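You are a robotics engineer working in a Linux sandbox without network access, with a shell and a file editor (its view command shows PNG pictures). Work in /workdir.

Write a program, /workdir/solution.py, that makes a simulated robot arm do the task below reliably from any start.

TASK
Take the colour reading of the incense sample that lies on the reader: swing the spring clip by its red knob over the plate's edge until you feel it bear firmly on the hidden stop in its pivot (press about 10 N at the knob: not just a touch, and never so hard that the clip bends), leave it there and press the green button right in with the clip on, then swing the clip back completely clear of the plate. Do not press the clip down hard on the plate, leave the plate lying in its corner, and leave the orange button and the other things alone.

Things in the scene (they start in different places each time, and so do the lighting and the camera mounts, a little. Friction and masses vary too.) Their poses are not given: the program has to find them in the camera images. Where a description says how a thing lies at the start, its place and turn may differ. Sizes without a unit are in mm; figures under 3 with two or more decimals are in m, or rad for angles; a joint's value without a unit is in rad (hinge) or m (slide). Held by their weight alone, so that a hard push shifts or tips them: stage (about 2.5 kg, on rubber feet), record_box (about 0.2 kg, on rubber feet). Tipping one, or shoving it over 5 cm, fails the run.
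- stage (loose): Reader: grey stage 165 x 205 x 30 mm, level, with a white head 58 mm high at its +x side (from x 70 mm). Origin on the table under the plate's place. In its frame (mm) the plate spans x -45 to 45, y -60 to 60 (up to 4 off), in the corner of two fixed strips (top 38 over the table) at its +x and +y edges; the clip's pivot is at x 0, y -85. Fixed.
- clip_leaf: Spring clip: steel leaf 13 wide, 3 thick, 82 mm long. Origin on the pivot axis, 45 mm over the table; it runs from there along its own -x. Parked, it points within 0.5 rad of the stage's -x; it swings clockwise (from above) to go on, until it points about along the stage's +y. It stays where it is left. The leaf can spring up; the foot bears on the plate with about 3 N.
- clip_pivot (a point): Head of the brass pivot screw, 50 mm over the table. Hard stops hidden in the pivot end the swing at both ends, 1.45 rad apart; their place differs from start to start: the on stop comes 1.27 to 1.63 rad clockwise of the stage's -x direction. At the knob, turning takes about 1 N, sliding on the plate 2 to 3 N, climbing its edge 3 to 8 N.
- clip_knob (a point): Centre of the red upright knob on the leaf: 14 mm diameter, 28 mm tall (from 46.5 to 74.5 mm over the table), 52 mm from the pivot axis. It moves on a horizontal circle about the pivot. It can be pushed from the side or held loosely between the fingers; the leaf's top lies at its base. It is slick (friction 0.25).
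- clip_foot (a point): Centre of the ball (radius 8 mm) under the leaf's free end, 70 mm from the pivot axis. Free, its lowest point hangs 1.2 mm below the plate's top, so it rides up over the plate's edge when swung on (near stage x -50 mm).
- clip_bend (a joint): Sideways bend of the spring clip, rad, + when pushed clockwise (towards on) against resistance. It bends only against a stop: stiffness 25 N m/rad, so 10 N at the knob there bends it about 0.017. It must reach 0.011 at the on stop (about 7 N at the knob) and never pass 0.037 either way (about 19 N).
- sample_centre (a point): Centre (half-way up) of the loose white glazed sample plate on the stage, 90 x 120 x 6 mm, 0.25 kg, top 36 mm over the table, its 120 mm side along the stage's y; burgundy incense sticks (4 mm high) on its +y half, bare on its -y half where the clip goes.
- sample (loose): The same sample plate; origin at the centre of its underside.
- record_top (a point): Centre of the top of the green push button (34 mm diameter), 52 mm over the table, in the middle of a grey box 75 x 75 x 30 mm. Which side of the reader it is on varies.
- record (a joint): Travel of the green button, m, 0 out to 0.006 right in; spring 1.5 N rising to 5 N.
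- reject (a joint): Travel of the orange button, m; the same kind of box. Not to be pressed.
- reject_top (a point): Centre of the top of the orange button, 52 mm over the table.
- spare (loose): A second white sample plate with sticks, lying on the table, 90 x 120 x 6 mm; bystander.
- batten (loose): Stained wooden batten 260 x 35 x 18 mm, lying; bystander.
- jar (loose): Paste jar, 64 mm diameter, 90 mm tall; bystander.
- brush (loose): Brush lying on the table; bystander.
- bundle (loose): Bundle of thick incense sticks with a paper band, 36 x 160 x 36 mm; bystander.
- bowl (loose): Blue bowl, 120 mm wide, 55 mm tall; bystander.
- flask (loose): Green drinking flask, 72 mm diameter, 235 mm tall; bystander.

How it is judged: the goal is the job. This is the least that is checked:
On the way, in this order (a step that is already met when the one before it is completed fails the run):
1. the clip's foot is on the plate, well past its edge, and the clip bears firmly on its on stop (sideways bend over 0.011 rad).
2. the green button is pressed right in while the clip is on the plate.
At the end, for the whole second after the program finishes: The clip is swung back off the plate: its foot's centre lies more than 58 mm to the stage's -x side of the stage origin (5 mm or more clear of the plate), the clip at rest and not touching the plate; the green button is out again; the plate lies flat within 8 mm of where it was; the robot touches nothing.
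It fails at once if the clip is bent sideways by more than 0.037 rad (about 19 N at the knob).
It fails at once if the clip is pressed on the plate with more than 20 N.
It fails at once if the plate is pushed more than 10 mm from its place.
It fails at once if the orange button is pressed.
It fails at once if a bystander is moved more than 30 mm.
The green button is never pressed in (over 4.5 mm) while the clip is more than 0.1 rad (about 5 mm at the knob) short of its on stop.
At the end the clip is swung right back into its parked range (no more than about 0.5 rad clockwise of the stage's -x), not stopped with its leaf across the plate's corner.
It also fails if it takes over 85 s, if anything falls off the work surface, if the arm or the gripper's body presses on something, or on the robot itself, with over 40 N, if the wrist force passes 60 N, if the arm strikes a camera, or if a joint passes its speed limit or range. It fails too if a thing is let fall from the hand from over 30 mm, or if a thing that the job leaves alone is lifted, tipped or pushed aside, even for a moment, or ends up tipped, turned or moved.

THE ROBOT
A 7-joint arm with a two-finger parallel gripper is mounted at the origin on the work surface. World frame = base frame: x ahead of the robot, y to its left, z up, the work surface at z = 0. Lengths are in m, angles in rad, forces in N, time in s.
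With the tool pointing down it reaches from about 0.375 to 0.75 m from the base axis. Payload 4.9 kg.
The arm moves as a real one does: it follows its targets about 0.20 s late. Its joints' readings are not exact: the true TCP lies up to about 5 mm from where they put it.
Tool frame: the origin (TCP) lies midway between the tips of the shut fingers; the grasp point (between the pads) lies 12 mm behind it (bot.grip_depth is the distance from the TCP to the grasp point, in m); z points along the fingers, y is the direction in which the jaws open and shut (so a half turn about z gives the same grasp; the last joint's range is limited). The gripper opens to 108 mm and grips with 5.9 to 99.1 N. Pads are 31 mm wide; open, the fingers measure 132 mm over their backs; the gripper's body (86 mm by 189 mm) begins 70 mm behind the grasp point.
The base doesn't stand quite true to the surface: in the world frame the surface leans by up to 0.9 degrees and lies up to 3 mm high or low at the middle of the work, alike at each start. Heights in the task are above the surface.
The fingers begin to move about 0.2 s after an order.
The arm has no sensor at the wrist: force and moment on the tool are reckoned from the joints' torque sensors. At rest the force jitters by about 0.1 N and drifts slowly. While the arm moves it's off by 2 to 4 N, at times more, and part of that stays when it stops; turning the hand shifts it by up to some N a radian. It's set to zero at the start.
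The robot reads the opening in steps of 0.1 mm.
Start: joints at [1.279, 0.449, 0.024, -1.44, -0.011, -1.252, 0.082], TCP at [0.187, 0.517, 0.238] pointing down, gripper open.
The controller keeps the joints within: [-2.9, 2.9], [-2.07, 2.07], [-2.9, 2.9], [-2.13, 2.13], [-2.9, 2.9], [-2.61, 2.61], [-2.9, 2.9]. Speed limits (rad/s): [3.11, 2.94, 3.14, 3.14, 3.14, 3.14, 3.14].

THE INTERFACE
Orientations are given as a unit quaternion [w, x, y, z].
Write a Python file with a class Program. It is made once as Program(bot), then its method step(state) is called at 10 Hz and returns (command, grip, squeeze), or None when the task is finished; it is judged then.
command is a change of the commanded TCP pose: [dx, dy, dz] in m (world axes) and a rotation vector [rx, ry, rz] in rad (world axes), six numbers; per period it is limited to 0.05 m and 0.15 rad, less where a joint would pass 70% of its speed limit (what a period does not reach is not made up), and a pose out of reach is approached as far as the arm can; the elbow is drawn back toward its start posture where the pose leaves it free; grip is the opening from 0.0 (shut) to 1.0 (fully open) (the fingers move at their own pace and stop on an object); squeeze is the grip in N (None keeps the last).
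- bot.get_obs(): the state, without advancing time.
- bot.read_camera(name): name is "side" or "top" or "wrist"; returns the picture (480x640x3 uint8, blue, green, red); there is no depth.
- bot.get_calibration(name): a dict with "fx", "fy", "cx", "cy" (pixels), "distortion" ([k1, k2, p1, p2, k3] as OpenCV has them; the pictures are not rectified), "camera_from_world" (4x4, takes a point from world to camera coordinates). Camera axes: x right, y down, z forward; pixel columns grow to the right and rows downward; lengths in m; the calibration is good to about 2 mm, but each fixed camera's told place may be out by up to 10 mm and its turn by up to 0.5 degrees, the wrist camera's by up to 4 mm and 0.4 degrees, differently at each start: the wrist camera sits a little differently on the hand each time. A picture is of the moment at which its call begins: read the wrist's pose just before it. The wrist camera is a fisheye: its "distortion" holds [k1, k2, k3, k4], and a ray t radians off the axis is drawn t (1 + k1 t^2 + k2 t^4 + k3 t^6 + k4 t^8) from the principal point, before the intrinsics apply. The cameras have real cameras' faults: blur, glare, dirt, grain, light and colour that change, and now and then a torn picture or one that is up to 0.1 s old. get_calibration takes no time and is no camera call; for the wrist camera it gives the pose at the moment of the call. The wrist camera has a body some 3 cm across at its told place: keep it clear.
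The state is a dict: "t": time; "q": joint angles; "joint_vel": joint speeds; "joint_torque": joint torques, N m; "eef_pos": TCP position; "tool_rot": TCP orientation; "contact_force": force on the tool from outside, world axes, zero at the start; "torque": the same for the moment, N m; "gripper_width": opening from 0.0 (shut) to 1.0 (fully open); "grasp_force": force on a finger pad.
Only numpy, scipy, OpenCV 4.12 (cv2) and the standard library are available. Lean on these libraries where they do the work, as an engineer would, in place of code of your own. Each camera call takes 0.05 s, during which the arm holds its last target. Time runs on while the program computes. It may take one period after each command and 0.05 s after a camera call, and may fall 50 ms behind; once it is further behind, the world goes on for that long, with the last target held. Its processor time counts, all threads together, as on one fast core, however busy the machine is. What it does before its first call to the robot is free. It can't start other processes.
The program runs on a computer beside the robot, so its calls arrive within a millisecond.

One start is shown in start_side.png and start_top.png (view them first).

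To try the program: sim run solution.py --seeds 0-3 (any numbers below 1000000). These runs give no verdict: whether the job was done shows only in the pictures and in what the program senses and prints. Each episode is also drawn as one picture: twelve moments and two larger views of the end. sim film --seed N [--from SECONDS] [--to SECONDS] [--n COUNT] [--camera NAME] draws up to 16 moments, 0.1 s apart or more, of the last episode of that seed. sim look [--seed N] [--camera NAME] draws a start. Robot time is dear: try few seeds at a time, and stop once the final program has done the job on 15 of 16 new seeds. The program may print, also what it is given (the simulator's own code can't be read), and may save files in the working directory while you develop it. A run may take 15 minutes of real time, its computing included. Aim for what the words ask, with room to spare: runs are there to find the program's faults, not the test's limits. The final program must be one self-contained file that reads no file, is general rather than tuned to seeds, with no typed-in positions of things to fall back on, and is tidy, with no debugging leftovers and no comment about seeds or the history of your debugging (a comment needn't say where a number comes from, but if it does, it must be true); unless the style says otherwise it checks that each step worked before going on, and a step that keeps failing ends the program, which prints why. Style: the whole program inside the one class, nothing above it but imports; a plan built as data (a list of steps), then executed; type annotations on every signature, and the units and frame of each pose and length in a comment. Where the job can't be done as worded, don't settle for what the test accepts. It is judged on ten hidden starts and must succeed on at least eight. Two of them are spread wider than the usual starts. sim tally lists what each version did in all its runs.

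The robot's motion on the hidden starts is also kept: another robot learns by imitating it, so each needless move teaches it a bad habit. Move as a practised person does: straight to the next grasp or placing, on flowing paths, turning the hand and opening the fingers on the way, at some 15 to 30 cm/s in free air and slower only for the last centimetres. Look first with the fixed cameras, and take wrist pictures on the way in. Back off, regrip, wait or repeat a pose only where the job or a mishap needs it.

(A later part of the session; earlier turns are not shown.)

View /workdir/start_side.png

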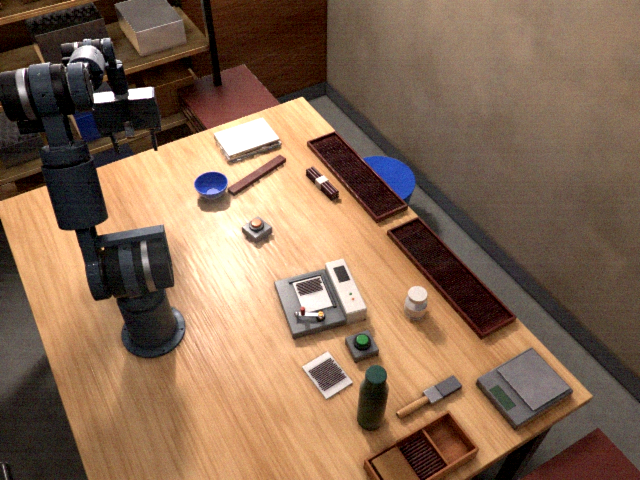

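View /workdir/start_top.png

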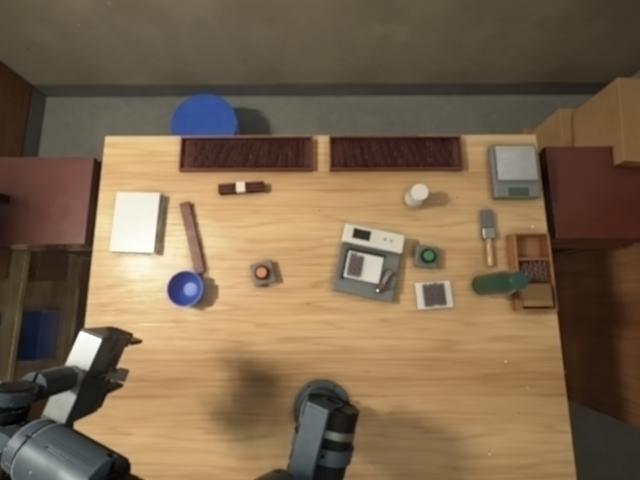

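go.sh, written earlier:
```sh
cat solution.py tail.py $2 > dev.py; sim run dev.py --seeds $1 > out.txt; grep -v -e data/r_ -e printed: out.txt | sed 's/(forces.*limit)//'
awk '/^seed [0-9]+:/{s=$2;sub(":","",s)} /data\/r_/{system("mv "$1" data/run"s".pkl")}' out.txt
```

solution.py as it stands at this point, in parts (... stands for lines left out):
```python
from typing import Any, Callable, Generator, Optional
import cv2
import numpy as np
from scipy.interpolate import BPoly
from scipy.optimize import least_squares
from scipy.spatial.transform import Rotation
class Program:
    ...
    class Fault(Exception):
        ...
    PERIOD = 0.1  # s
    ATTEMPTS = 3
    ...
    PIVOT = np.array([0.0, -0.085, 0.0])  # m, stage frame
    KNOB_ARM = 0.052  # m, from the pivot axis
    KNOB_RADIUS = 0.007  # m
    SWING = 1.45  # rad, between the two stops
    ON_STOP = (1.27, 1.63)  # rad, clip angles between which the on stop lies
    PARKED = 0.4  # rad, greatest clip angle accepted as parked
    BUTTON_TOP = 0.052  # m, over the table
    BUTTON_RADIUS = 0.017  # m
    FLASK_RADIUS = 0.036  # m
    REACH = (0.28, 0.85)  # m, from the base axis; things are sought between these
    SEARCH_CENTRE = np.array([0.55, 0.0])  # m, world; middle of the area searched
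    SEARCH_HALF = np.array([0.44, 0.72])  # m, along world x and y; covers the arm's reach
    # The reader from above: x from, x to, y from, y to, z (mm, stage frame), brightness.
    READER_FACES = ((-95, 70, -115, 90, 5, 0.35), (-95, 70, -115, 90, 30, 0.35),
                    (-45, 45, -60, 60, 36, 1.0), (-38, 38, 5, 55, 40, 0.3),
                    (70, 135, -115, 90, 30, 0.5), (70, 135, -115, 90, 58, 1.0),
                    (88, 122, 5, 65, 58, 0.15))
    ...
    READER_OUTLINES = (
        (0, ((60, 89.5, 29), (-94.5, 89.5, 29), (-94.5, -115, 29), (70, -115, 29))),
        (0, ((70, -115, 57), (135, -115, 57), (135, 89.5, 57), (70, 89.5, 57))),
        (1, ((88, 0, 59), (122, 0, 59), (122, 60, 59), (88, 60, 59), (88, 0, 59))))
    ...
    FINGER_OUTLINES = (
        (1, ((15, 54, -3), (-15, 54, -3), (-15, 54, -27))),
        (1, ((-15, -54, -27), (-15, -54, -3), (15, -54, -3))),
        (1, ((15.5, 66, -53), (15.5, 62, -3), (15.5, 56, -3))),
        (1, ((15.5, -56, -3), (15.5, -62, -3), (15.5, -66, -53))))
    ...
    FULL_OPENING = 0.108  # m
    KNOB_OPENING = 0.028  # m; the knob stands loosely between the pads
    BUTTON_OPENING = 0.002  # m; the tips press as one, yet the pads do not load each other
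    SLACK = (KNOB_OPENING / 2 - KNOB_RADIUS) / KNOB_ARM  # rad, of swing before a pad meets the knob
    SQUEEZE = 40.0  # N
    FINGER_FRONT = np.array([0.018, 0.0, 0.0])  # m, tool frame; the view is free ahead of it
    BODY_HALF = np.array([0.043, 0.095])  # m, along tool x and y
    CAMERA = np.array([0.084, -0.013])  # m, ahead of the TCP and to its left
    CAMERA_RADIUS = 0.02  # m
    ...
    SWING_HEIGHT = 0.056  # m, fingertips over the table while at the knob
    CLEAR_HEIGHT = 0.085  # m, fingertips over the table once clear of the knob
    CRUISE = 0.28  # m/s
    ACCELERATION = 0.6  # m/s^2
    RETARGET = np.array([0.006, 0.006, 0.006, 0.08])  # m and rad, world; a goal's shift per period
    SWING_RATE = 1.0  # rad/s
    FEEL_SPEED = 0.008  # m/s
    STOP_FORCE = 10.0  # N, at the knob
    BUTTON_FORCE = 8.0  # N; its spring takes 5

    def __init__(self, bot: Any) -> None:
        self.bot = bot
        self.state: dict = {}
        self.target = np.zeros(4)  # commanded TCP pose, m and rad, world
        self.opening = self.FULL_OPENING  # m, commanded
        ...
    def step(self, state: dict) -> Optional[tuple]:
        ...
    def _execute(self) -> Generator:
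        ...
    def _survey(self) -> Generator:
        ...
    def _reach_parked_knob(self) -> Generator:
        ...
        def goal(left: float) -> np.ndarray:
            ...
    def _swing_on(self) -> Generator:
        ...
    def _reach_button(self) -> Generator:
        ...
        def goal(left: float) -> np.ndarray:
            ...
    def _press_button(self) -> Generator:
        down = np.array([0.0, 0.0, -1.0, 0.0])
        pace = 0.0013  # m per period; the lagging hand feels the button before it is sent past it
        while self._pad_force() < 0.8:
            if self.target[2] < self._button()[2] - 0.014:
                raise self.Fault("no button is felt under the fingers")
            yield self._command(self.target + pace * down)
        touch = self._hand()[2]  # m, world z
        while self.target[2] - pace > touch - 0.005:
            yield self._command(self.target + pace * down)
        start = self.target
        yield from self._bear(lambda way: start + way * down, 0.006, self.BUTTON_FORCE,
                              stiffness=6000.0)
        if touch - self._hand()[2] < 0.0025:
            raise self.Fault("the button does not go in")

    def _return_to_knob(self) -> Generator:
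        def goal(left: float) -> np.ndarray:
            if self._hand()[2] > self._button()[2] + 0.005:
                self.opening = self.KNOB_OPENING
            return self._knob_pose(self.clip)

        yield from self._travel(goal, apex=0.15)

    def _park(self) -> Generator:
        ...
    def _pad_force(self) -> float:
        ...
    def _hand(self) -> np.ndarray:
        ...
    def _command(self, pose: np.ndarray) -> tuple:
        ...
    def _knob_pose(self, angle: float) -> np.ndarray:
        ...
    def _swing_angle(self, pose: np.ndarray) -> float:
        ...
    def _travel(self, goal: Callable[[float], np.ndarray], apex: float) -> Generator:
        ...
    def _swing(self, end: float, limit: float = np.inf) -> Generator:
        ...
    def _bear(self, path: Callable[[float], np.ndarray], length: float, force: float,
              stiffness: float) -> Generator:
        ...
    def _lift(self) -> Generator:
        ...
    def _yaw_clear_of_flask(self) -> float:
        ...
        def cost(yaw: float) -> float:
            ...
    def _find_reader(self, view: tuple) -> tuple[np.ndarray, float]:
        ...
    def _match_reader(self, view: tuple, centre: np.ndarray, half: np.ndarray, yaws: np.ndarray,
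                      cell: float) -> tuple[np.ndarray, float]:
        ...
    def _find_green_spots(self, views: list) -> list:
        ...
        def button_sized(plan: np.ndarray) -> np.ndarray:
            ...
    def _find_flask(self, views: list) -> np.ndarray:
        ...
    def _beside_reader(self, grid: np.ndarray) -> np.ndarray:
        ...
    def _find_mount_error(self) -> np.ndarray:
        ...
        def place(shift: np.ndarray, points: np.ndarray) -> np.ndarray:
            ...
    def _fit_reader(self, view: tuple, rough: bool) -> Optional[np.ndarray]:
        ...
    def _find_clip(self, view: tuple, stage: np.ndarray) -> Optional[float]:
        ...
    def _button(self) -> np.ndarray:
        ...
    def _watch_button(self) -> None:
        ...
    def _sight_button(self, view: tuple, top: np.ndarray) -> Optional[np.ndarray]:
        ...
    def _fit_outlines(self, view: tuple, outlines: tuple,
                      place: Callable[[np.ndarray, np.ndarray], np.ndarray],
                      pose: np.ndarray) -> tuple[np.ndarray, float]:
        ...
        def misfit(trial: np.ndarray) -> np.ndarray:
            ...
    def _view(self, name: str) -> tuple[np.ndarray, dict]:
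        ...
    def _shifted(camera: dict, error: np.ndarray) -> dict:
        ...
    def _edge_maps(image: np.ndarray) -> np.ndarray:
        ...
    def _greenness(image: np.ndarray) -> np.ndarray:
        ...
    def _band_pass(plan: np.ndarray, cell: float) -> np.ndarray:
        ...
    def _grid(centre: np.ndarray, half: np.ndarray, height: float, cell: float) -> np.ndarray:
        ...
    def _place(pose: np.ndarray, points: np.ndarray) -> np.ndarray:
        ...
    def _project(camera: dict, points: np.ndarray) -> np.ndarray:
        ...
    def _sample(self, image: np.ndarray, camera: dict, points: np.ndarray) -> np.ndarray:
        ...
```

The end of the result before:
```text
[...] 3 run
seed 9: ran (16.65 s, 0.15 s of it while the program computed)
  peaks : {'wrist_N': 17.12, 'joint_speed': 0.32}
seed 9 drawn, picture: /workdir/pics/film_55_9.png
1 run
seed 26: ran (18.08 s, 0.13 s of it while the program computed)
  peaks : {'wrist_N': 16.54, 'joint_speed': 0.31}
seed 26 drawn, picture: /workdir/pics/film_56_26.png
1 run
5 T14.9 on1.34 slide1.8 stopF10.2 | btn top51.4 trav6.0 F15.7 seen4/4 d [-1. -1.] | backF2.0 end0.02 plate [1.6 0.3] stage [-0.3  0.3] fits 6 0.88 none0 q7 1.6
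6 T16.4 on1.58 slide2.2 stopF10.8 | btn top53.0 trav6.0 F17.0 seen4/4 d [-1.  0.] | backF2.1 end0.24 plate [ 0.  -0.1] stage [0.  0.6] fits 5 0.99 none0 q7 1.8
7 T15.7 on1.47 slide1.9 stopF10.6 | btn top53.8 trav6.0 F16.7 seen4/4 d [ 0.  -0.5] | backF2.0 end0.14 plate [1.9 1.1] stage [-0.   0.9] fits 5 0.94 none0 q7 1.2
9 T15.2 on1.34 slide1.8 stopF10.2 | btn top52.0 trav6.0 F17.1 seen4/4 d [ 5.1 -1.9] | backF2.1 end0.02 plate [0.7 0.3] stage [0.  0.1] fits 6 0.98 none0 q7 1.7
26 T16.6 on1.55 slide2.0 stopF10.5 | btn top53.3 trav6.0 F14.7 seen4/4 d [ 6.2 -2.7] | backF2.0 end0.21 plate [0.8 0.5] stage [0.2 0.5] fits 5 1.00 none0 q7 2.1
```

```bash
cd /workdir; cat > edit.py <<'E'
s=open('solution.py').read()
i=s.index("        touch = self._hand()[2]");j=s.index("    def _return_to_knob")
s=s[:i]+'''        travel_left = np.interp(self._pad_force(), self.BUTTON_SPRING, [self.BUTTON_TRAVEL, 0])  # m
        if travel_left == 0:
            raise self.Fault("what the fingers met does not give like the button")
        bottom = self._hand()[2] - travel_left  # m, world z
        for height in np.linspace(self.target[2], bottom + 0.0003, 3)[1:]:  # m, world z
            yield self._command(self.target + (self.target[2] - height) * down)
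        start = self.target
        yield from self._bear(lambda way: start + way * down, 0.005, self.BUTTON_FORCE,
                              stiffness=9000.0)
        if self._hand()[2] > bottom + 0.0015:
            raise self.Fault("the button does not go right in")

'''+s[j:]
s=s.replace("    FLASK_RADIUS =","    BUTTON_TRAVEL = 0.006  # m\n    BUTTON_SPRING = (1.5, 5.0)  # N, out and right in\n    FLASK_RADIUS =").replace("8.0  # N; its spring takes 5","8.0  # N")
open('solution.py','w').write(s)
E
python3 edit.py; cat solution.py; awk 'length>104' solution.py; bash go.sh 100-103; python3 summ.py 100 101 102 103
```

```text
from typing import Any, Callable, Generator, Optional

import cv2
import numpy as np
from scipy.interpolate import BPoly
from scipy.optimize import least_squares
from scipy.spatial.transform import Rotation


class Program:
    """Swings the reader's clip onto its stop, presses the green button and parks the clip.

    Units are m, rad, N and s, and poses are in the world frame, unless a comment says otherwise.
    A pose is [x, y, z, yaw]. The hand always points down; its yaw is the heading of tool x.
    A clip angle is counted clockwise (from above) from the stage's -x.
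    A step of the plan is a generator that yields commands and raises Fault if its check fails.
    """

    class Fault(Exception):
        """A step did not work; the message says why."""

    PERIOD = 0.1  # s
    ATTEMPTS = 3

    # The scene.
    PIVOT = np.array([0.0, -0.085, 0.0])  # m, stage frame
    KNOB_ARM = 0.052  # m, from the pivot axis
    KNOB_RADIUS = 0.007  # m
    SWING = 1.45  # rad, between the two stops
    ON_STOP = (1.27, 1.63)  # rad, clip angles between which the on stop lies
    PARKED = 0.4  # rad, greatest clip angle accepted as parked
    BUTTON_TOP = 0.052  # m, over the table
    BUTTON_RADIUS = 0.017  # m
    BUTTON_TRAVEL = 0.006  # m
    BUTTON_SPRING = (1.5, 5.0)  # N, out and right in
    FLASK_RADIUS = 0.036  # m
    REACH = (0.28, 0.85)  # m, from the base axis; things are sought between these
    SEARCH_CENTRE = np.array([0.55, 0.0])  # m, world; middle of the area searched
    SEARCH_HALF = np.array([0.44, 0.72])  # m, along world x and y; covers the arm's reach
    # The reader from above: x from, x to, y from, y to, z (mm, stage frame), brightness.
    READER_FACES = ((-95, 70, -115, 90, 5, 0.35), (-95, 70, -115, 90, 30, 0.35),
                    (-45, 45, -60, 60, 36, 1.0), (-38, 38, 5, 55, 40, 0.3),
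                    (70, 135, -115, 90, 30, 0.5), (70, 135, -115, 90, 58, 1.0),
                    (88, 122, 5, 65, 58, 0.15))
    # Outlines (mm, stage frame), each with the channel of _edge_maps that rises outwards.
    READER_OUTLINES = (
        (0, ((60, 89.5, 29), (-94.5, 89.5, 29), (-94.5, -115, 29), (70, -115, 29))),
        (0, ((70, -115, 57), (135, -115, 57), (135, 89.5, 57), (70, 89.5, 57))),
        (1, ((88, 0, 59), (122, 0, 59), (122, 60, 59), (88, 60, 59), (88, 0, 59))))
    # Outlines of the fully open fingers (mm, tool frame), likewise.
    FINGER_OUTLINES = (
        (1, ((15, 54, -3), (-15, 54, -3), (-15, 54, -27))),
        (1, ((-15, -54, -27), (-15, -54, -3), (15, -54, -3))),
        (1, ((15.5, 66, -53), (15.5, 62, -3), (15.5, 56, -3))),
        (1, ((15.5, -56, -3), (15.5, -62, -3), (15.5, -66, -53))))

    # The hand.
    FULL_OPENING = 0.108  # m
    KNOB_OPENING = 0.028  # m; the knob stands loosely between the pads
    BUTTON_OPENING = 0.002  # m; the tips press as one, yet the pads do not load each other
    SLACK = (KNOB_OPENING / 2 - KNOB_RADIUS) / KNOB_ARM  # rad, of swing before a pad meets the knob
    SQUEEZE = 40.0  # N
    FINGER_FRONT = np.array([0.018, 0.0, 0.0])  # m, tool frame; the view is free ahead of it
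    BODY_HALF = np.array([0.043, 0.095])  # m, along tool x and y
    CAMERA = np.array([0.084, -0.013])  # m, ahead of the TCP and to its left
    CAMERA_RADIUS = 0.02  # m

    # The motion.
    SWING_HEIGHT = 0.056  # m, fingertips over the table while at the knob
    CLEAR_HEIGHT = 0.085  # m, fingertips over the table once clear of the knob
    CRUISE = 0.28  # m/s
    ACCELERATION = 0.6  # m/s^2
    RETARGET = np.array([0.006, 0.006, 0.006, 0.08])  # m and rad, world; a goal's shift per period
    SWING_RATE = 1.0  # rad/s
    FEEL_SPEED = 0.008  # m/s
    STOP_FORCE = 10.0  # N, at the knob
    BUTTON_FORCE = 8.0  # N

    def __init__(self, bot: Any) -> None:
        self.bot = bot
        self.state: dict = {}
        self.target = np.zeros(4)  # commanded TCP pose, m and rad, world
        self.opening = self.FULL_OPENING  # m, commanded
        self.mount_error = np.zeros(3)  # m, tool frame; shift of what the wrist camera sees
        self.stage = np.zeros(4)  # pose of the stage, m and rad, world
        self.surveyed_stage = np.zeros(4)  # the same as the fixed cameras put it
        self.green_spots: list = []  # m, world, as the fixed cameras put them; likeliest first
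        self.spot = 0  # which of them is taken for the button
        self.flask = np.zeros(2)  # m, world, as the fixed cameras put it
        self.button_sightings: list = []  # m, world x and y, by the wrist camera
        self.button_misses = 0
        self.clip = 0.0  # rad, clip angle
        self.on_stop = 0.0  # rad, clip angle
        # Each step: its name, its action, and how many steps to go back if it fails.
        self.plan = [
            ("find the reader and the green button", self._survey, 0),
            ("put the fingers round the knob", self._reach_parked_knob, 0),
            ("swing the clip onto its stop", self._swing_on, 1),
            ("go to the green button", self._reach_button, 0),
            ("press the green button", self._press_button, 1),
            ("return to the knob", self._return_to_knob, 0),
            ("park the clip and lift off", self._park, 1),
        ]
        self.commands = self._execute()

    def step(self, state: dict) -> Optional[tuple]:
        self.state = state
        return next(self.commands, None)

    def _execute(self) -> Generator:
        self.target = self._hand()
        index, failures = 0, [0] * len(self.plan)
        while index < len(self.plan):
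            name, action, back = self.plan[index]
            try:
                yield from action()
                index += 1
            except self.Fault as fault:
                failures[index] += 1
                print(f"Attempt {failures[index]} to {name} failed: {fault}.")
                for _ in range(5):
                    yield self._command(self.target)
                self.target = self._hand()
                if failures[index] == self.ATTEMPTS:
                    print(f"Giving up: could not {name}.")
                    yield from self._lift()
                    return
                index -= back

    # ---- Steps ----

    def _survey(self) -> Generator:
        views = [self._view(name) for name in ("top", "side")]
        matches = [self._find_reader(view) for view in views]
        self.stage, best = max(matches, key=lambda match: match[1])
        if best < 0.35:
            raise self.Fault("the fixed cameras do not show the reader")
        self.surveyed_stage = self.stage
        # Both cameras are brought to agree on the reader before their views are combined.
        views = [(image, self._shifted(camera, (stage - self.stage)[:3]) if score > 0.5 else camera)
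                 for (image, camera), (stage, score) in zip(views, matches)]
        self.green_spots = self._find_green_spots(views)
        if not self.green_spots:
            raise self.Fault("the fixed cameras do not show the green button")
        self.flask = self._find_flask(views)
        self.mount_error = self._find_mount_error()
        yield from ()  # The arm need not move for this step.

    def _reach_parked_knob(self) -> Generator:
        sightings = []  # each the stage's pose (m and rad, world) and the clip angle (rad)

        def goal(left: float) -> np.ndarray:
            if left > 0.22:
                self._watch_button()
            elif left > 0.022:
                view = self._view("wrist")
                stage = self._fit_reader(view, rough=len(sightings) < 3)
                clip = None if stage is None else self._find_clip(view, stage)
                if clip is not None:
                    sightings.append([*stage, clip])
                    middle = np.median(sightings[-5:], axis=0)
                    self.stage, self.clip = middle[:4], middle[4]
            elif len(sightings) < 3:
                raise self.Fault("the wrist camera does not show the reader and its knob")
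            return self._knob_pose(self.clip)

        self.opening = self.KNOB_OPENING
        yield from self._travel(goal, apex=0.2)

    def _swing_on(self) -> Generator:
        first, last = np.array(self.ON_STOP) + [-0.06, 0.12] + self.SLACK  # rad, of the hand
        yield from self._swing(first, limit=12.0)
        yield from self._bear(lambda way: self._knob_pose(first + way / self.KNOB_ARM),
                              (last - first) * self.KNOB_ARM, self.STOP_FORCE, stiffness=3000.0)
        self.clip = self.on_stop = self._swing_angle(self._hand()) - self.SLACK
        yield from self._swing(self._swing_angle(self.target) - self.SLACK / 2)

    def _reach_button(self) -> Generator:
        spot, yaw = self.spot, self._yaw_clear_of_flask()

        def goal(left: float) -> np.ndarray:
            if self._hand()[2] > self.stage[2] + self.CLEAR_HEIGHT:
                self.opening = self.BUTTON_OPENING
            self._watch_button()
            if left < 0.1 and not self.button_sightings:
                self.spot = 0  # Only the likeliest spot is trusted without a closer sighting.
            if self.spot != spot:
                raise self.Fault("the wrist camera shows no green button there")
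            return np.array([*(self._button() + [0, 0, 0.003]), yaw])

        yield from self._travel(goal, apex=0.15)

    def _press_button(self) -> Generator:
        down = np.array([0.0, 0.0, -1.0, 0.0])
        pace = 0.0013  # m per period; the lagging hand feels the button before it is sent past it
        while self._pad_force() < 0.8:
            if self.target[2] < self._button()[2] - 0.014:
                raise self.Fault("no button is felt under the fingers")
            yield self._command(self.target + pace * down)
        travel_left = np.interp(self._pad_force(), self.BUTTON_SPRING, [self.BUTTON_TRAVEL, 0])  # m
        if travel_left == 0:
            raise self.Fault("what the fingers met does not give like the button")
        bottom = self._hand()[2] - travel_left  # m, world z
        for height in np.linspace(self.target[2], bottom + 0.0003, 3)[1:]:  # m, world z
            yield self._command(self.target + (self.target[2] - height) * down)
        start = self.target
        yield from self._bear(lambda way: start + way * down, 0.005, self.BUTTON_FORCE,
                              stiffness=9000.0)
        if self._hand()[2] > bottom + 0.0015:
            raise self.Fault("the button does not go right in")

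    def _return_to_knob(self) -> Generator:
        def goal(left: float) -> np.ndarray:
            if self._hand()[2] > self._button()[2] + 0.005:
                self.opening = self.KNOB_OPENING
            return self._knob_pose(self.clip)

        yield from self._travel(goal, apex=0.15)

    def _park(self) -> Generator:
        self.clip = self.on_stop - self.SWING + 0.09  # rad; just short of the off stop
        yield from self._swing(self.clip - self.SLACK, limit=9.0)
        yield from self._swing(self._swing_angle(self.target) + self.SLACK / 2)
        yield from self._lift()
        for _ in range(self.ATTEMPTS):
            view = self._view("wrist")
            stage = self._fit_reader(view, rough=False)
            seen = self._find_clip(view, self.stage if stage is None else stage)
            if seen is not None:
                self.clip = seen
                if seen < self.PARKED:
                    break
        if self.clip >= self.PARKED:
            raise self.Fault(f"the clip stands at {self.clip:.2f} rad, outside its parked range")

    # ---- Motion ----

    def _pad_force(self) -> float:
        """Force (N) on the open fingers: the reading is the mean of the two pads.

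        Unlike the force reckoned from the joints it has no offset while the arm moves.
        """
        return 2 * self.state["grasp_force"]

    def _hand(self) -> np.ndarray:
        """Measured TCP pose (m and rad, world), its yaw unwrapped about the commanded one."""
        axis = Rotation.from_quat(self.state["tool_rot"], scalar_first=True).apply([1, 0, 0])
        yaw = np.unwrap([self.target[3], np.arctan2(axis[1], axis[0])])[1]
        return np.array([*self.state["eef_pos"], yaw])

    def _command(self, pose: np.ndarray) -> tuple:
        """The command that takes the TCP's target to pose (m and rad, world)."""
        dx, dy, dz, turn = pose - self.target
        self.target = pose
        return np.array([dx, dy, dz, 0, 0, turn]), self.opening / self.FULL_OPENING, self.SQUEEZE

    def _knob_pose(self, angle: float) -> np.ndarray:
        """TCP pose (m and rad, world) with the fingers astride the knob at a clip angle (rad)."""
        leaf = np.array([*self._place(self.stage, self.PIVOT), self.stage[3] - angle])
        tip = np.array([-self.KNOB_ARM, 0.0, self.SWING_HEIGHT])  # m, leaf's axes, from the table
        return np.array([*self._place(leaf, tip), leaf[3]])

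    def _swing_angle(self, pose: np.ndarray) -> float:
        """The clip angle (rad) at which a TCP pose (m and rad, world) lies from the pivot."""
        x, y, _ = self._place(self.stage, self.PIVOT) - pose[:3]
        return self.stage[3] - np.arctan2(y, x)

    def _travel(self, goal: Callable[[float], np.ndarray], apex: float) -> Generator:
        """Flies one arch, nearly up to apex (m, world z), that leaves and lands upright.

        goal gives the end pose (m and rad, world) afresh each period from the way left (m).
        """
        start, end = self.target, goal(np.inf)
        shares = np.linspace(0, 1, 200)
        share, speed, then = 0.0, 0.0, self.bot.get_obs()["t"]
        while share < 1:
            knots = np.repeat([start, end], 3, axis=0)
            knots[1:5, 2] = np.maximum(knots[1:5, 2], apex)
            path = BPoly(knots[:, None], [0, 1])
            # A turn counts as 0.2 m of way a radian, which bounds its rate too.
            pieces = np.linalg.norm(np.diff(path(shares), axis=0) * [1, 1, 1, 0.2], axis=1)
            way = np.concatenate([[0], np.cumsum(pieces)])  # m
            left = way[-1] - np.interp(share, shares, way)  # m
            speed = min(self.CRUISE, speed + self.ACCELERATION * self.PERIOD, 0.025 + 2.5 * left)
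            now = self.bot.get_obs()["t"]  # s; a picture lengthens the period by half
            left -= speed * np.clip(now - then, self.PERIOD, 1.5 * self.PERIOD)
            share, then = np.interp(way[-1] - left, way, shares), now
            yield self._command(path(share))
            if share > 0.5 and self._pad_force() > 6.0:
                yield self._command(self._hand())
                raise self.Fault("the fingers met something on the way down")
            end = end + np.clip(goal(left) - end, -self.RETARGET, self.RETARGET)
        if np.linalg.norm((self._hand() - end)[:2]) > 0.004:
            raise self.Fault("the hand did not get there")

    def _swing(self, end: float, limit: float = np.inf) -> Generator:
        """Takes the hand round the pivot to the angle end (rad); over limit (N) is a jam."""
< truncated lines 298-358 >
....17),
                                  stage[3] + np.arange(-0.12, 0.13, 0.04), cell=0.004)

    def _match_reader(self, view: tuple, centre: np.ndarray, half: np.ndarray, yaws: np.ndarray,
                      cell: float) -> tuple[np.ndarray, float]:
        """Best stage pose (m and rad, world) on a _grid, and its correlation with the view."""
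        level = 0.04  # m, world z of the grid
        grid = self._grid(centre, half, level, cell)
        sight = np.linalg.inv(view[1]["camera_from_world"])[:3, 3] - [*centre, level]  # m, world
        plan = self._band_pass(self._sample(*view, grid).mean(axis=2), cell)
        radius = round(0.14 / cell)  # cells
        best = (np.zeros(4), -1.0)
        for yaw in yaws:
            template = np.full((2 * radius + 1,) * 2, 0.75, np.float32)
            for x0, x1, y0, y1, z, shade in self.READER_FACES:
                face = np.array([[x0, y0, z], [x1, y0, z], [x1, y1, z], [x0, y1, z]]) / 1000
                face = self._place(np.array([0, 0, -level, yaw]), face)
                corners = face[:, :2] - face[:, 2:] * sight[:2] / sight[2]  # m, as seen on the grid
                cv2.fillConvexPoly(template, np.int32((corners / cell + radius) * 16), shade, shift=4)
            scores = cv2.matchTemplate(plan, self._band_pass(template, cell), cv2.TM_CCOEFF_NORMED)
            _, score, _, (column, row) = cv2.minMaxLoc(scores)
            if score > best[1]:
                best = (np.array([*grid[row + radius, column + radius, :2], 0.0, yaw]), score)
        return best

    def _find_green_spots(self, views: list) -> list:
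        """Bright green spots of the button's size at its height (m, world), likeliest first."""
        cell = 0.004  # m
        grid = self._grid(self.SEARCH_CENTRE, self.SEARCH_HALF, self.BUTTON_TOP, cell)
        smaller, larger = (cv2.getStructuringElement(cv2.MORPH_ELLIPSE, (n, n)) for n in (5, 15))

        def button_sized(plan: np.ndarray) -> np.ndarray:
            spots = cv2.morphologyEx(plan, cv2.MORPH_TOPHAT, larger)
            return cv2.morphologyEx(spots, cv2.MORPH_OPEN, smaller)

        scores = np.zeros(grid.shape[:2], np.float32)
        for view in views:
            plan = cv2.GaussianBlur(self._sample(*view, grid), (0, 0), 0.7)
            green = button_sized(np.maximum(self._greenness(plan) - 0.03, 0))
            light = button_sized(np.log(plan[..., 1]))
            scores += np.minimum(green, 0.25) * np.minimum(light / 0.2, 1)
        scores = cv2.GaussianBlur(scores, (0, 0), 0.008 / cell) * self._beside_reader(grid)
        found = []
        for _ in range(self.ATTEMPTS):
            _, score, _, (column, row) = cv2.minMaxLoc(scores)
            if score > 0.04:
                found.append(grid[row, column])
            cv2.circle(scores, (column, row), round(0.06 / cell), 0, cv2.FILLED)
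        return found

    def _find_flask(self, views: list) -> np.ndarray:
        """Axis of the flask (m, world): the upright line that looks dark green all the way up."""
        scores = 0.0
        for height in (0.02, 0.07, 0.12, 0.17, 0.22):  # m, over the table
            grid = self._grid(self.SEARCH_CENTRE, self.SEARCH_HALF, height, 0.008)
            for view in views:
                blue, green, red = cv2.split(self._sample(*view, grid))
                scores = (scores + np.clip(np.log(green / np.maximum(red, 0.85 * blue)), -0.3, 0.15)
                          + 0.2 * np.clip(np.log(np.median(red) / red), 0, 0.5))
        scores = cv2.GaussianBlur(scores, (0, 0), 2.0)
        off_button = np.linalg.norm((grid - self.green_spots[0])[..., :2], axis=2) > 0.07
        column, row = cv2.minMaxLoc(scores, np.uint8(self._beside_reader(grid) & off_button))[3]
        return grid[row, column, :2]

    def _beside_reader(self, grid: np.ndarray) -> np.ndarray:
        """Which points of a grid (m, world) are within reach and not on the reader."""
        radius = np.linalg.norm(grid[..., :2], axis=2)  # m, from the base axis
        off_reader = np.linalg.norm(grid[..., :2] - self.stage[:2], axis=2) > 0.125
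        return off_reader & (self.REACH[0] < radius) & (radius < self.REACH[1])

    def _find_mount_error(self) -> np.ndarray:
        """How far (m, tool frame) the wrist camera shows the open fingers from where they are."""
        tool = Rotation.from_quat(self.state["tool_rot"], scalar_first=True)

        def place(shift: np.ndarray, points: np.ndarray) -> np.ndarray:
            return tool.apply(points + shift) + self.state["eef_pos"]

        fits = [self._fit_outlines(self._view("wrist"), self.FINGER_OUTLINES, place, np.zeros(3))
                for _ in range(3)]
        shifts = [shift for shift, fitting in fits if fitting > 0.7 and np.abs(shift).max() < 0.007]
        if not shifts:
            print("The fingers are not seen clearly; using the wrist calibration as told.")
            return np.zeros(3)
        return np.median(shifts, axis=0)

    def _fit_reader(self, view: tuple, rough: bool) -> Optional[np.ndarray]:
        """Pose of the stage (m and rad, world) in a wrist view, or None if it does not fit."""
        stage = self.stage
        if rough:
            stage, _ = self._match_reader(view, stage[:2], np.full(2, 0.18), stage[3:], cell=0.004)
        stage, fitting = self._fit_outlines(view, self.READER_OUTLINES, self._place, stage)
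        return stage if fitting > 0.6 and abs(stage[2]) < 0.02 else None

    def _find_clip(self, view: tuple, stage: np.ndarray) -> Optional[float]:
        """Clip angle (rad) at which a wrist view shows the red knob, or None."""
        angles = np.arange(-0.7, 1.95, 0.01)
        angle, height = np.meshgrid(angles, np.linspace(0.05, 0.073, 8))  # rad; m over the table
        points = self.PIVOT + np.dstack([-self.KNOB_ARM * np.cos(angle),
                                         self.KNOB_ARM * np.sin(angle), height])  # m, stage frame
        blue, green, red = cv2.split(self._sample(*view, self._place(stage, points)))
        redness = (red - np.maximum(green, blue) - np.abs(green - blue)).mean(axis=0)
        peak = np.convolve(redness, np.ones(25), "same").argmax()
        near = np.abs(angles - angles[peak]) < 0.22
        if redness[peak] < 0.1 * red[:, peak].mean():
            return None
        return float(angles[near & (redness > 0.5 * redness[peak])].mean())

    def _button(self) -> np.ndarray:
        """Best estimate of the top of the green button (m, world)."""
        top = self.green_spots[self.spot] + (self.stage - self.surveyed_stage)[:3]
        if len(self.button_sightings) > 1:
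            top[:2] = np.median([top[:2], *self.button_sightings], axis=0)
        return top

    def _watch_button(self) -> None:
        """Sights the button as the wrist camera passes it; gives up a spot that is not green."""
        camera, top, hand = self.bot.get_calibration("wrist"), self._button(), self._hand()
        rim = self._place(np.array([*top, hand[3]]), np.array([-0.03, 0.0, 0.0]))  # m, world
        rows = self._project(camera, np.array([rim, self._place(hand, self.FINGER_FRONT)]))[:, 1]
        eye = np.linalg.inv(camera["camera_from_world"])[:2, 3]  # m, world
        hidden = rows[0] > rows[1] or np.linalg.norm(top[:2] - eye) > 0.22
        if hidden or len(self.button_sightings) >= 4:
            return
        seen = self._sight_button(self._view("wrist"), top)
        if seen is not None:
            self.button_sightings.append(seen)
        elif not self.button_sightings:
            self.button_misses += 1
            if self.button_misses % 5 == 0:
                self.spot = (self.spot + 1) % len(self.green_spots)

    def _sight_button(self, view: tuple, top: np.ndarray) -> Optional[np.ndarray]:
        """Centre (m, world x and y) of a green disc near top (m, world) in a wrist view, or None."""
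        cell = 0.001  # m
        grid = self._grid(top[:2], np.full(2, 0.05), top[2] - 0.003, cell)
        green = cv2.blur(self._greenness(self._sample(*view, grid)), (3, 3))
        level = np.percentile(green, 97)
        votes = np.float32(np.where(green > level / 2, 1, -1))
        size = 2 * round(self.BUTTON_RADIUS / cell) + 1
        disc = cv2.getStructuringElement(cv2.MORPH_ELLIPSE, (size, size))
        covered = cv2.GaussianBlur(cv2.filter2D(votes, -1, disc / disc.sum()), (0, 0), 2.0)
        _, share, _, (column, row) = cv2.minMaxLoc(covered)
        return grid[row, column, :2] if level > 0.1 and share > 0.5 else None

    def _fit_outlines(self, view: tuple, outlines: tuple,
                      place: Callable[[np.ndarray, np.ndarray], np.ndarray],
                      pose: np.ndarray) -> tuple[np.ndarray, float]:
        """Adjusts pose until the outlines, taken to the world by place, lie on the view's edges.

        Also returns the share of the outlines that fits to within a pixel and a half.
        """
        image, camera = view
        maps = self._edge_maps(image)
        samples = [(a + (b - a) * share, (b - a) / 100, channel)
                   for channel, corners in outlines
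                   for a, b in zip(np.array(corners[:-1]) / 1000, np.array(corners[1:]) / 1000)
                   for share in np.linspace(0.12, 0.88, 10)]
        points, along, channels = map(np.array, zip(*samples))

        def misfit(trial: np.ndarray) -> np.ndarray:
            return ((self._project(camera, place(trial, points)) - edges) * normals).sum(axis=1)

        for reach in (7, 3, 3):  # pixels
            pixels = self._project(camera, place(pose, points))
            normals = (self._project(camera, place(pose, points + along)) - pixels) @ [[0, 1], [-1, 0]]
            normals /= np.linalg.norm(normals, axis=1, keepdims=True)
            offsets = np.arange(-reach - 1, reach + 1.01, 0.125)
            lines = np.float32(pixels[:, None] + normals[:, None] * offsets[:, None])
            profiles = cv2.remap(maps, lines, None, cv2.INTER_CUBIC)[np.arange(len(points)), :, channels]
            steepest = (profiles[:, 16:] - profiles[:, :-16]).argmax(axis=1) + 8
            edges = pixels + normals * offsets[steepest, None]
            pose = least_squares(misfit, pose, loss="cauchy", f_scale=0.7, x_scale="jac", max_nfev=20).x
        return pose, float(np.mean(np.abs(misfit(pose)) < 1.5))

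    # ---- Pictures and geometry ----

    def _view(self, name: str) -> tuple[np.ndarray, dict]:
        """A picture, its black lifted so that colour ratios are steady, and its calibration."""
        camera = self.bot.get_calibration(name)
        if name == "wrist":
            tool = Rotation.from_quat(self.state["tool_rot"], scalar_first=True)
            camera = self._shifted(camera, tool.apply(self.mount_error))
        return np.float32(self.bot.read_camera(name)) + 10, camera

    @staticmethod
    def _shifted(camera: dict, error: np.ndarray) -> dict:
        """Corrects a calibration that shows things displaced by error (m, world)."""
        shift = np.eye(4)
        shift[:3, 3] = error
        return {**camera, "camera_from_world": camera["camera_from_world"] @ shift}

    @staticmethod
    def _edge_maps(image: np.ndarray) -> np.ndarray:
        """Channel 0: warmth of colour, high on wood, in shade too. Channel 1: brightness."""
        blue, _, red = cv2.split(cv2.GaussianBlur(image, (0, 0), 0.7))
        return cv2.merge([np.log(red / blue), red])

    @staticmethod
    def _greenness(image: np.ndarray) -> np.ndarray:
        """How much greener than the rest each pixel is; wood, grey and white come out alike."""
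        green = np.log(image) @ np.float32([-0.3, 1.0, -0.7])
        return green - np.median(green)

    @staticmethod
    def _band_pass(plan: np.ndarray, cell: float) -> np.ndarray:
        """Rids a plan view with cells of size cell (m) of grain and of uneven light."""
        return cv2.GaussianBlur(plan, (0, 0), 0.7) - cv2.GaussianBlur(plan, (0, 0), 0.025 / cell)

    @staticmethod
    def _grid(centre: np.ndarray, half: np.ndarray, height: float, cell: float) -> np.ndarray:
        """Level grid of points cell apart, out to half each way from centre (all m, world)."""
        x, y = np.meshgrid(*[np.arange(c - h, c + h, cell) for c, h in zip(centre, half)])
        return np.dstack([x, y, np.full_like(x, height)])

    @staticmethod
    def _place(pose: np.ndarray, points: np.ndarray) -> np.ndarray:
        """Takes points (m) from the upright frame at pose (m and rad, world) to the world."""
        return points @ Rotation.from_rotvec([0, 0, pose[3]]).as_matrix().T + pose[:3]

    @staticmethod
    def _project(camera: dict, points: np.ndarray) -> np.ndarray:
        """Pixels (column, row) at which a camera shows points (m, world)."""
        pose = np.asarray(camera["camera_from_world"])
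        local = points.reshape(-1, 1, 3) @ pose[:3, :3].T + pose[:3, 3]
        matrix = np.array([[camera["fx"], 0, camera["cx"]], [0, camera["fy"], camera["cy"]], [0, 0, 1]])
        distortion = np.asarray(camera["distortion"], float)
        lens = cv2.fisheye if len(distortion) == 4 else cv2
        pixels, _ = lens.projectPoints(local, np.zeros(3), np.zeros(3), matrix, distortion)
        return pixels.reshape(*points.shape[:-1], 2)

    def _sample(self, image: np.ndarray, camera: dict, points: np.ndarray) -> np.ndarray:
        """What a picture shows at a two-dimensional array of points (m, world)."""
        return cv2.remap(image, np.float32(self._project(camera, points)), None, cv2.INTER_LINEAR,
                         borderMode=cv2.BORDER_REPLICATE)
            profiles = cv2.remap(maps, lines, None, cv2.INTER_CUBIC)[np.arange(len(points)), :, channels]
seed 100: ran (17.96 s, 0.16 s of it while the program computed)
  peaks : {'wrist_N': 17.69, 'joint_speed': 0.31}
seed 101: ran (19.08 s, 0.18 s of it while the program computed)
  peaks : {'wrist_N': 14.26, 'joint_speed': 0.31}
seed 102: ran (19.07 s, 0.17 s of it while the program computed)
  peaks : {'wrist_N': 15.7, 'joint_speed': 0.31}
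seed 103: ran (18.2 s, 0.15 s of it while the program computed)
  peaks : {'wrist_N': 15.53, 'joint_speed': 0.32}
seed 100 drawn, picture: /workdir/pics/film_60_100.png
seed 101 drawn, picture: /workdir/pics/film_60_101.png
seed 102 drawn, picture: /workdir/pics/film_60_102.png
seed 103 drawn, picture: /workdir/pics/film_60_103.png
4 run
100 T16.5 on1.55 slide2.0 stopF10.6 | btn top51.9 trav6.0 F17.5 seen4/4 d [-3.5  3. ] | backF2.0 end0.20 plate [-0.1  0.1] stage [0.3 0.3] fits 6 0.98 none0 q7 1.9
101 T17.6 on1.68 slide1.9 stopF10.7 | btn top51.0 trav6.0 F14.1 seen4/4 d [-1.   0.5] | backF2.0 end0.35 plate [3.6 1.3] stage [-3.1  1.6] fits 6 0.98 none0 q7 1.9
102 T17.6 on1.68 slide2.0 stopF10.4 | btn top54.6 trav6.0 F15.7 seen4/4 d [ 3.5 -6. ] | backF2.0 end0.35 plate [1.2 0.6] stage [ 0.3 -0. ] fits 6 1.00 none0 q7 2.0
103 T16.8 on1.60 slide2.3 stopF10.8 | btn top52.7 trav6.0 F14.5 seen4/4 d [ 8.8 -3.2] | backF2.2 end0.27 plate [0.6 0.1] stage [-0.   0.7] fits 5 0.90 none0 q7 1.9
```

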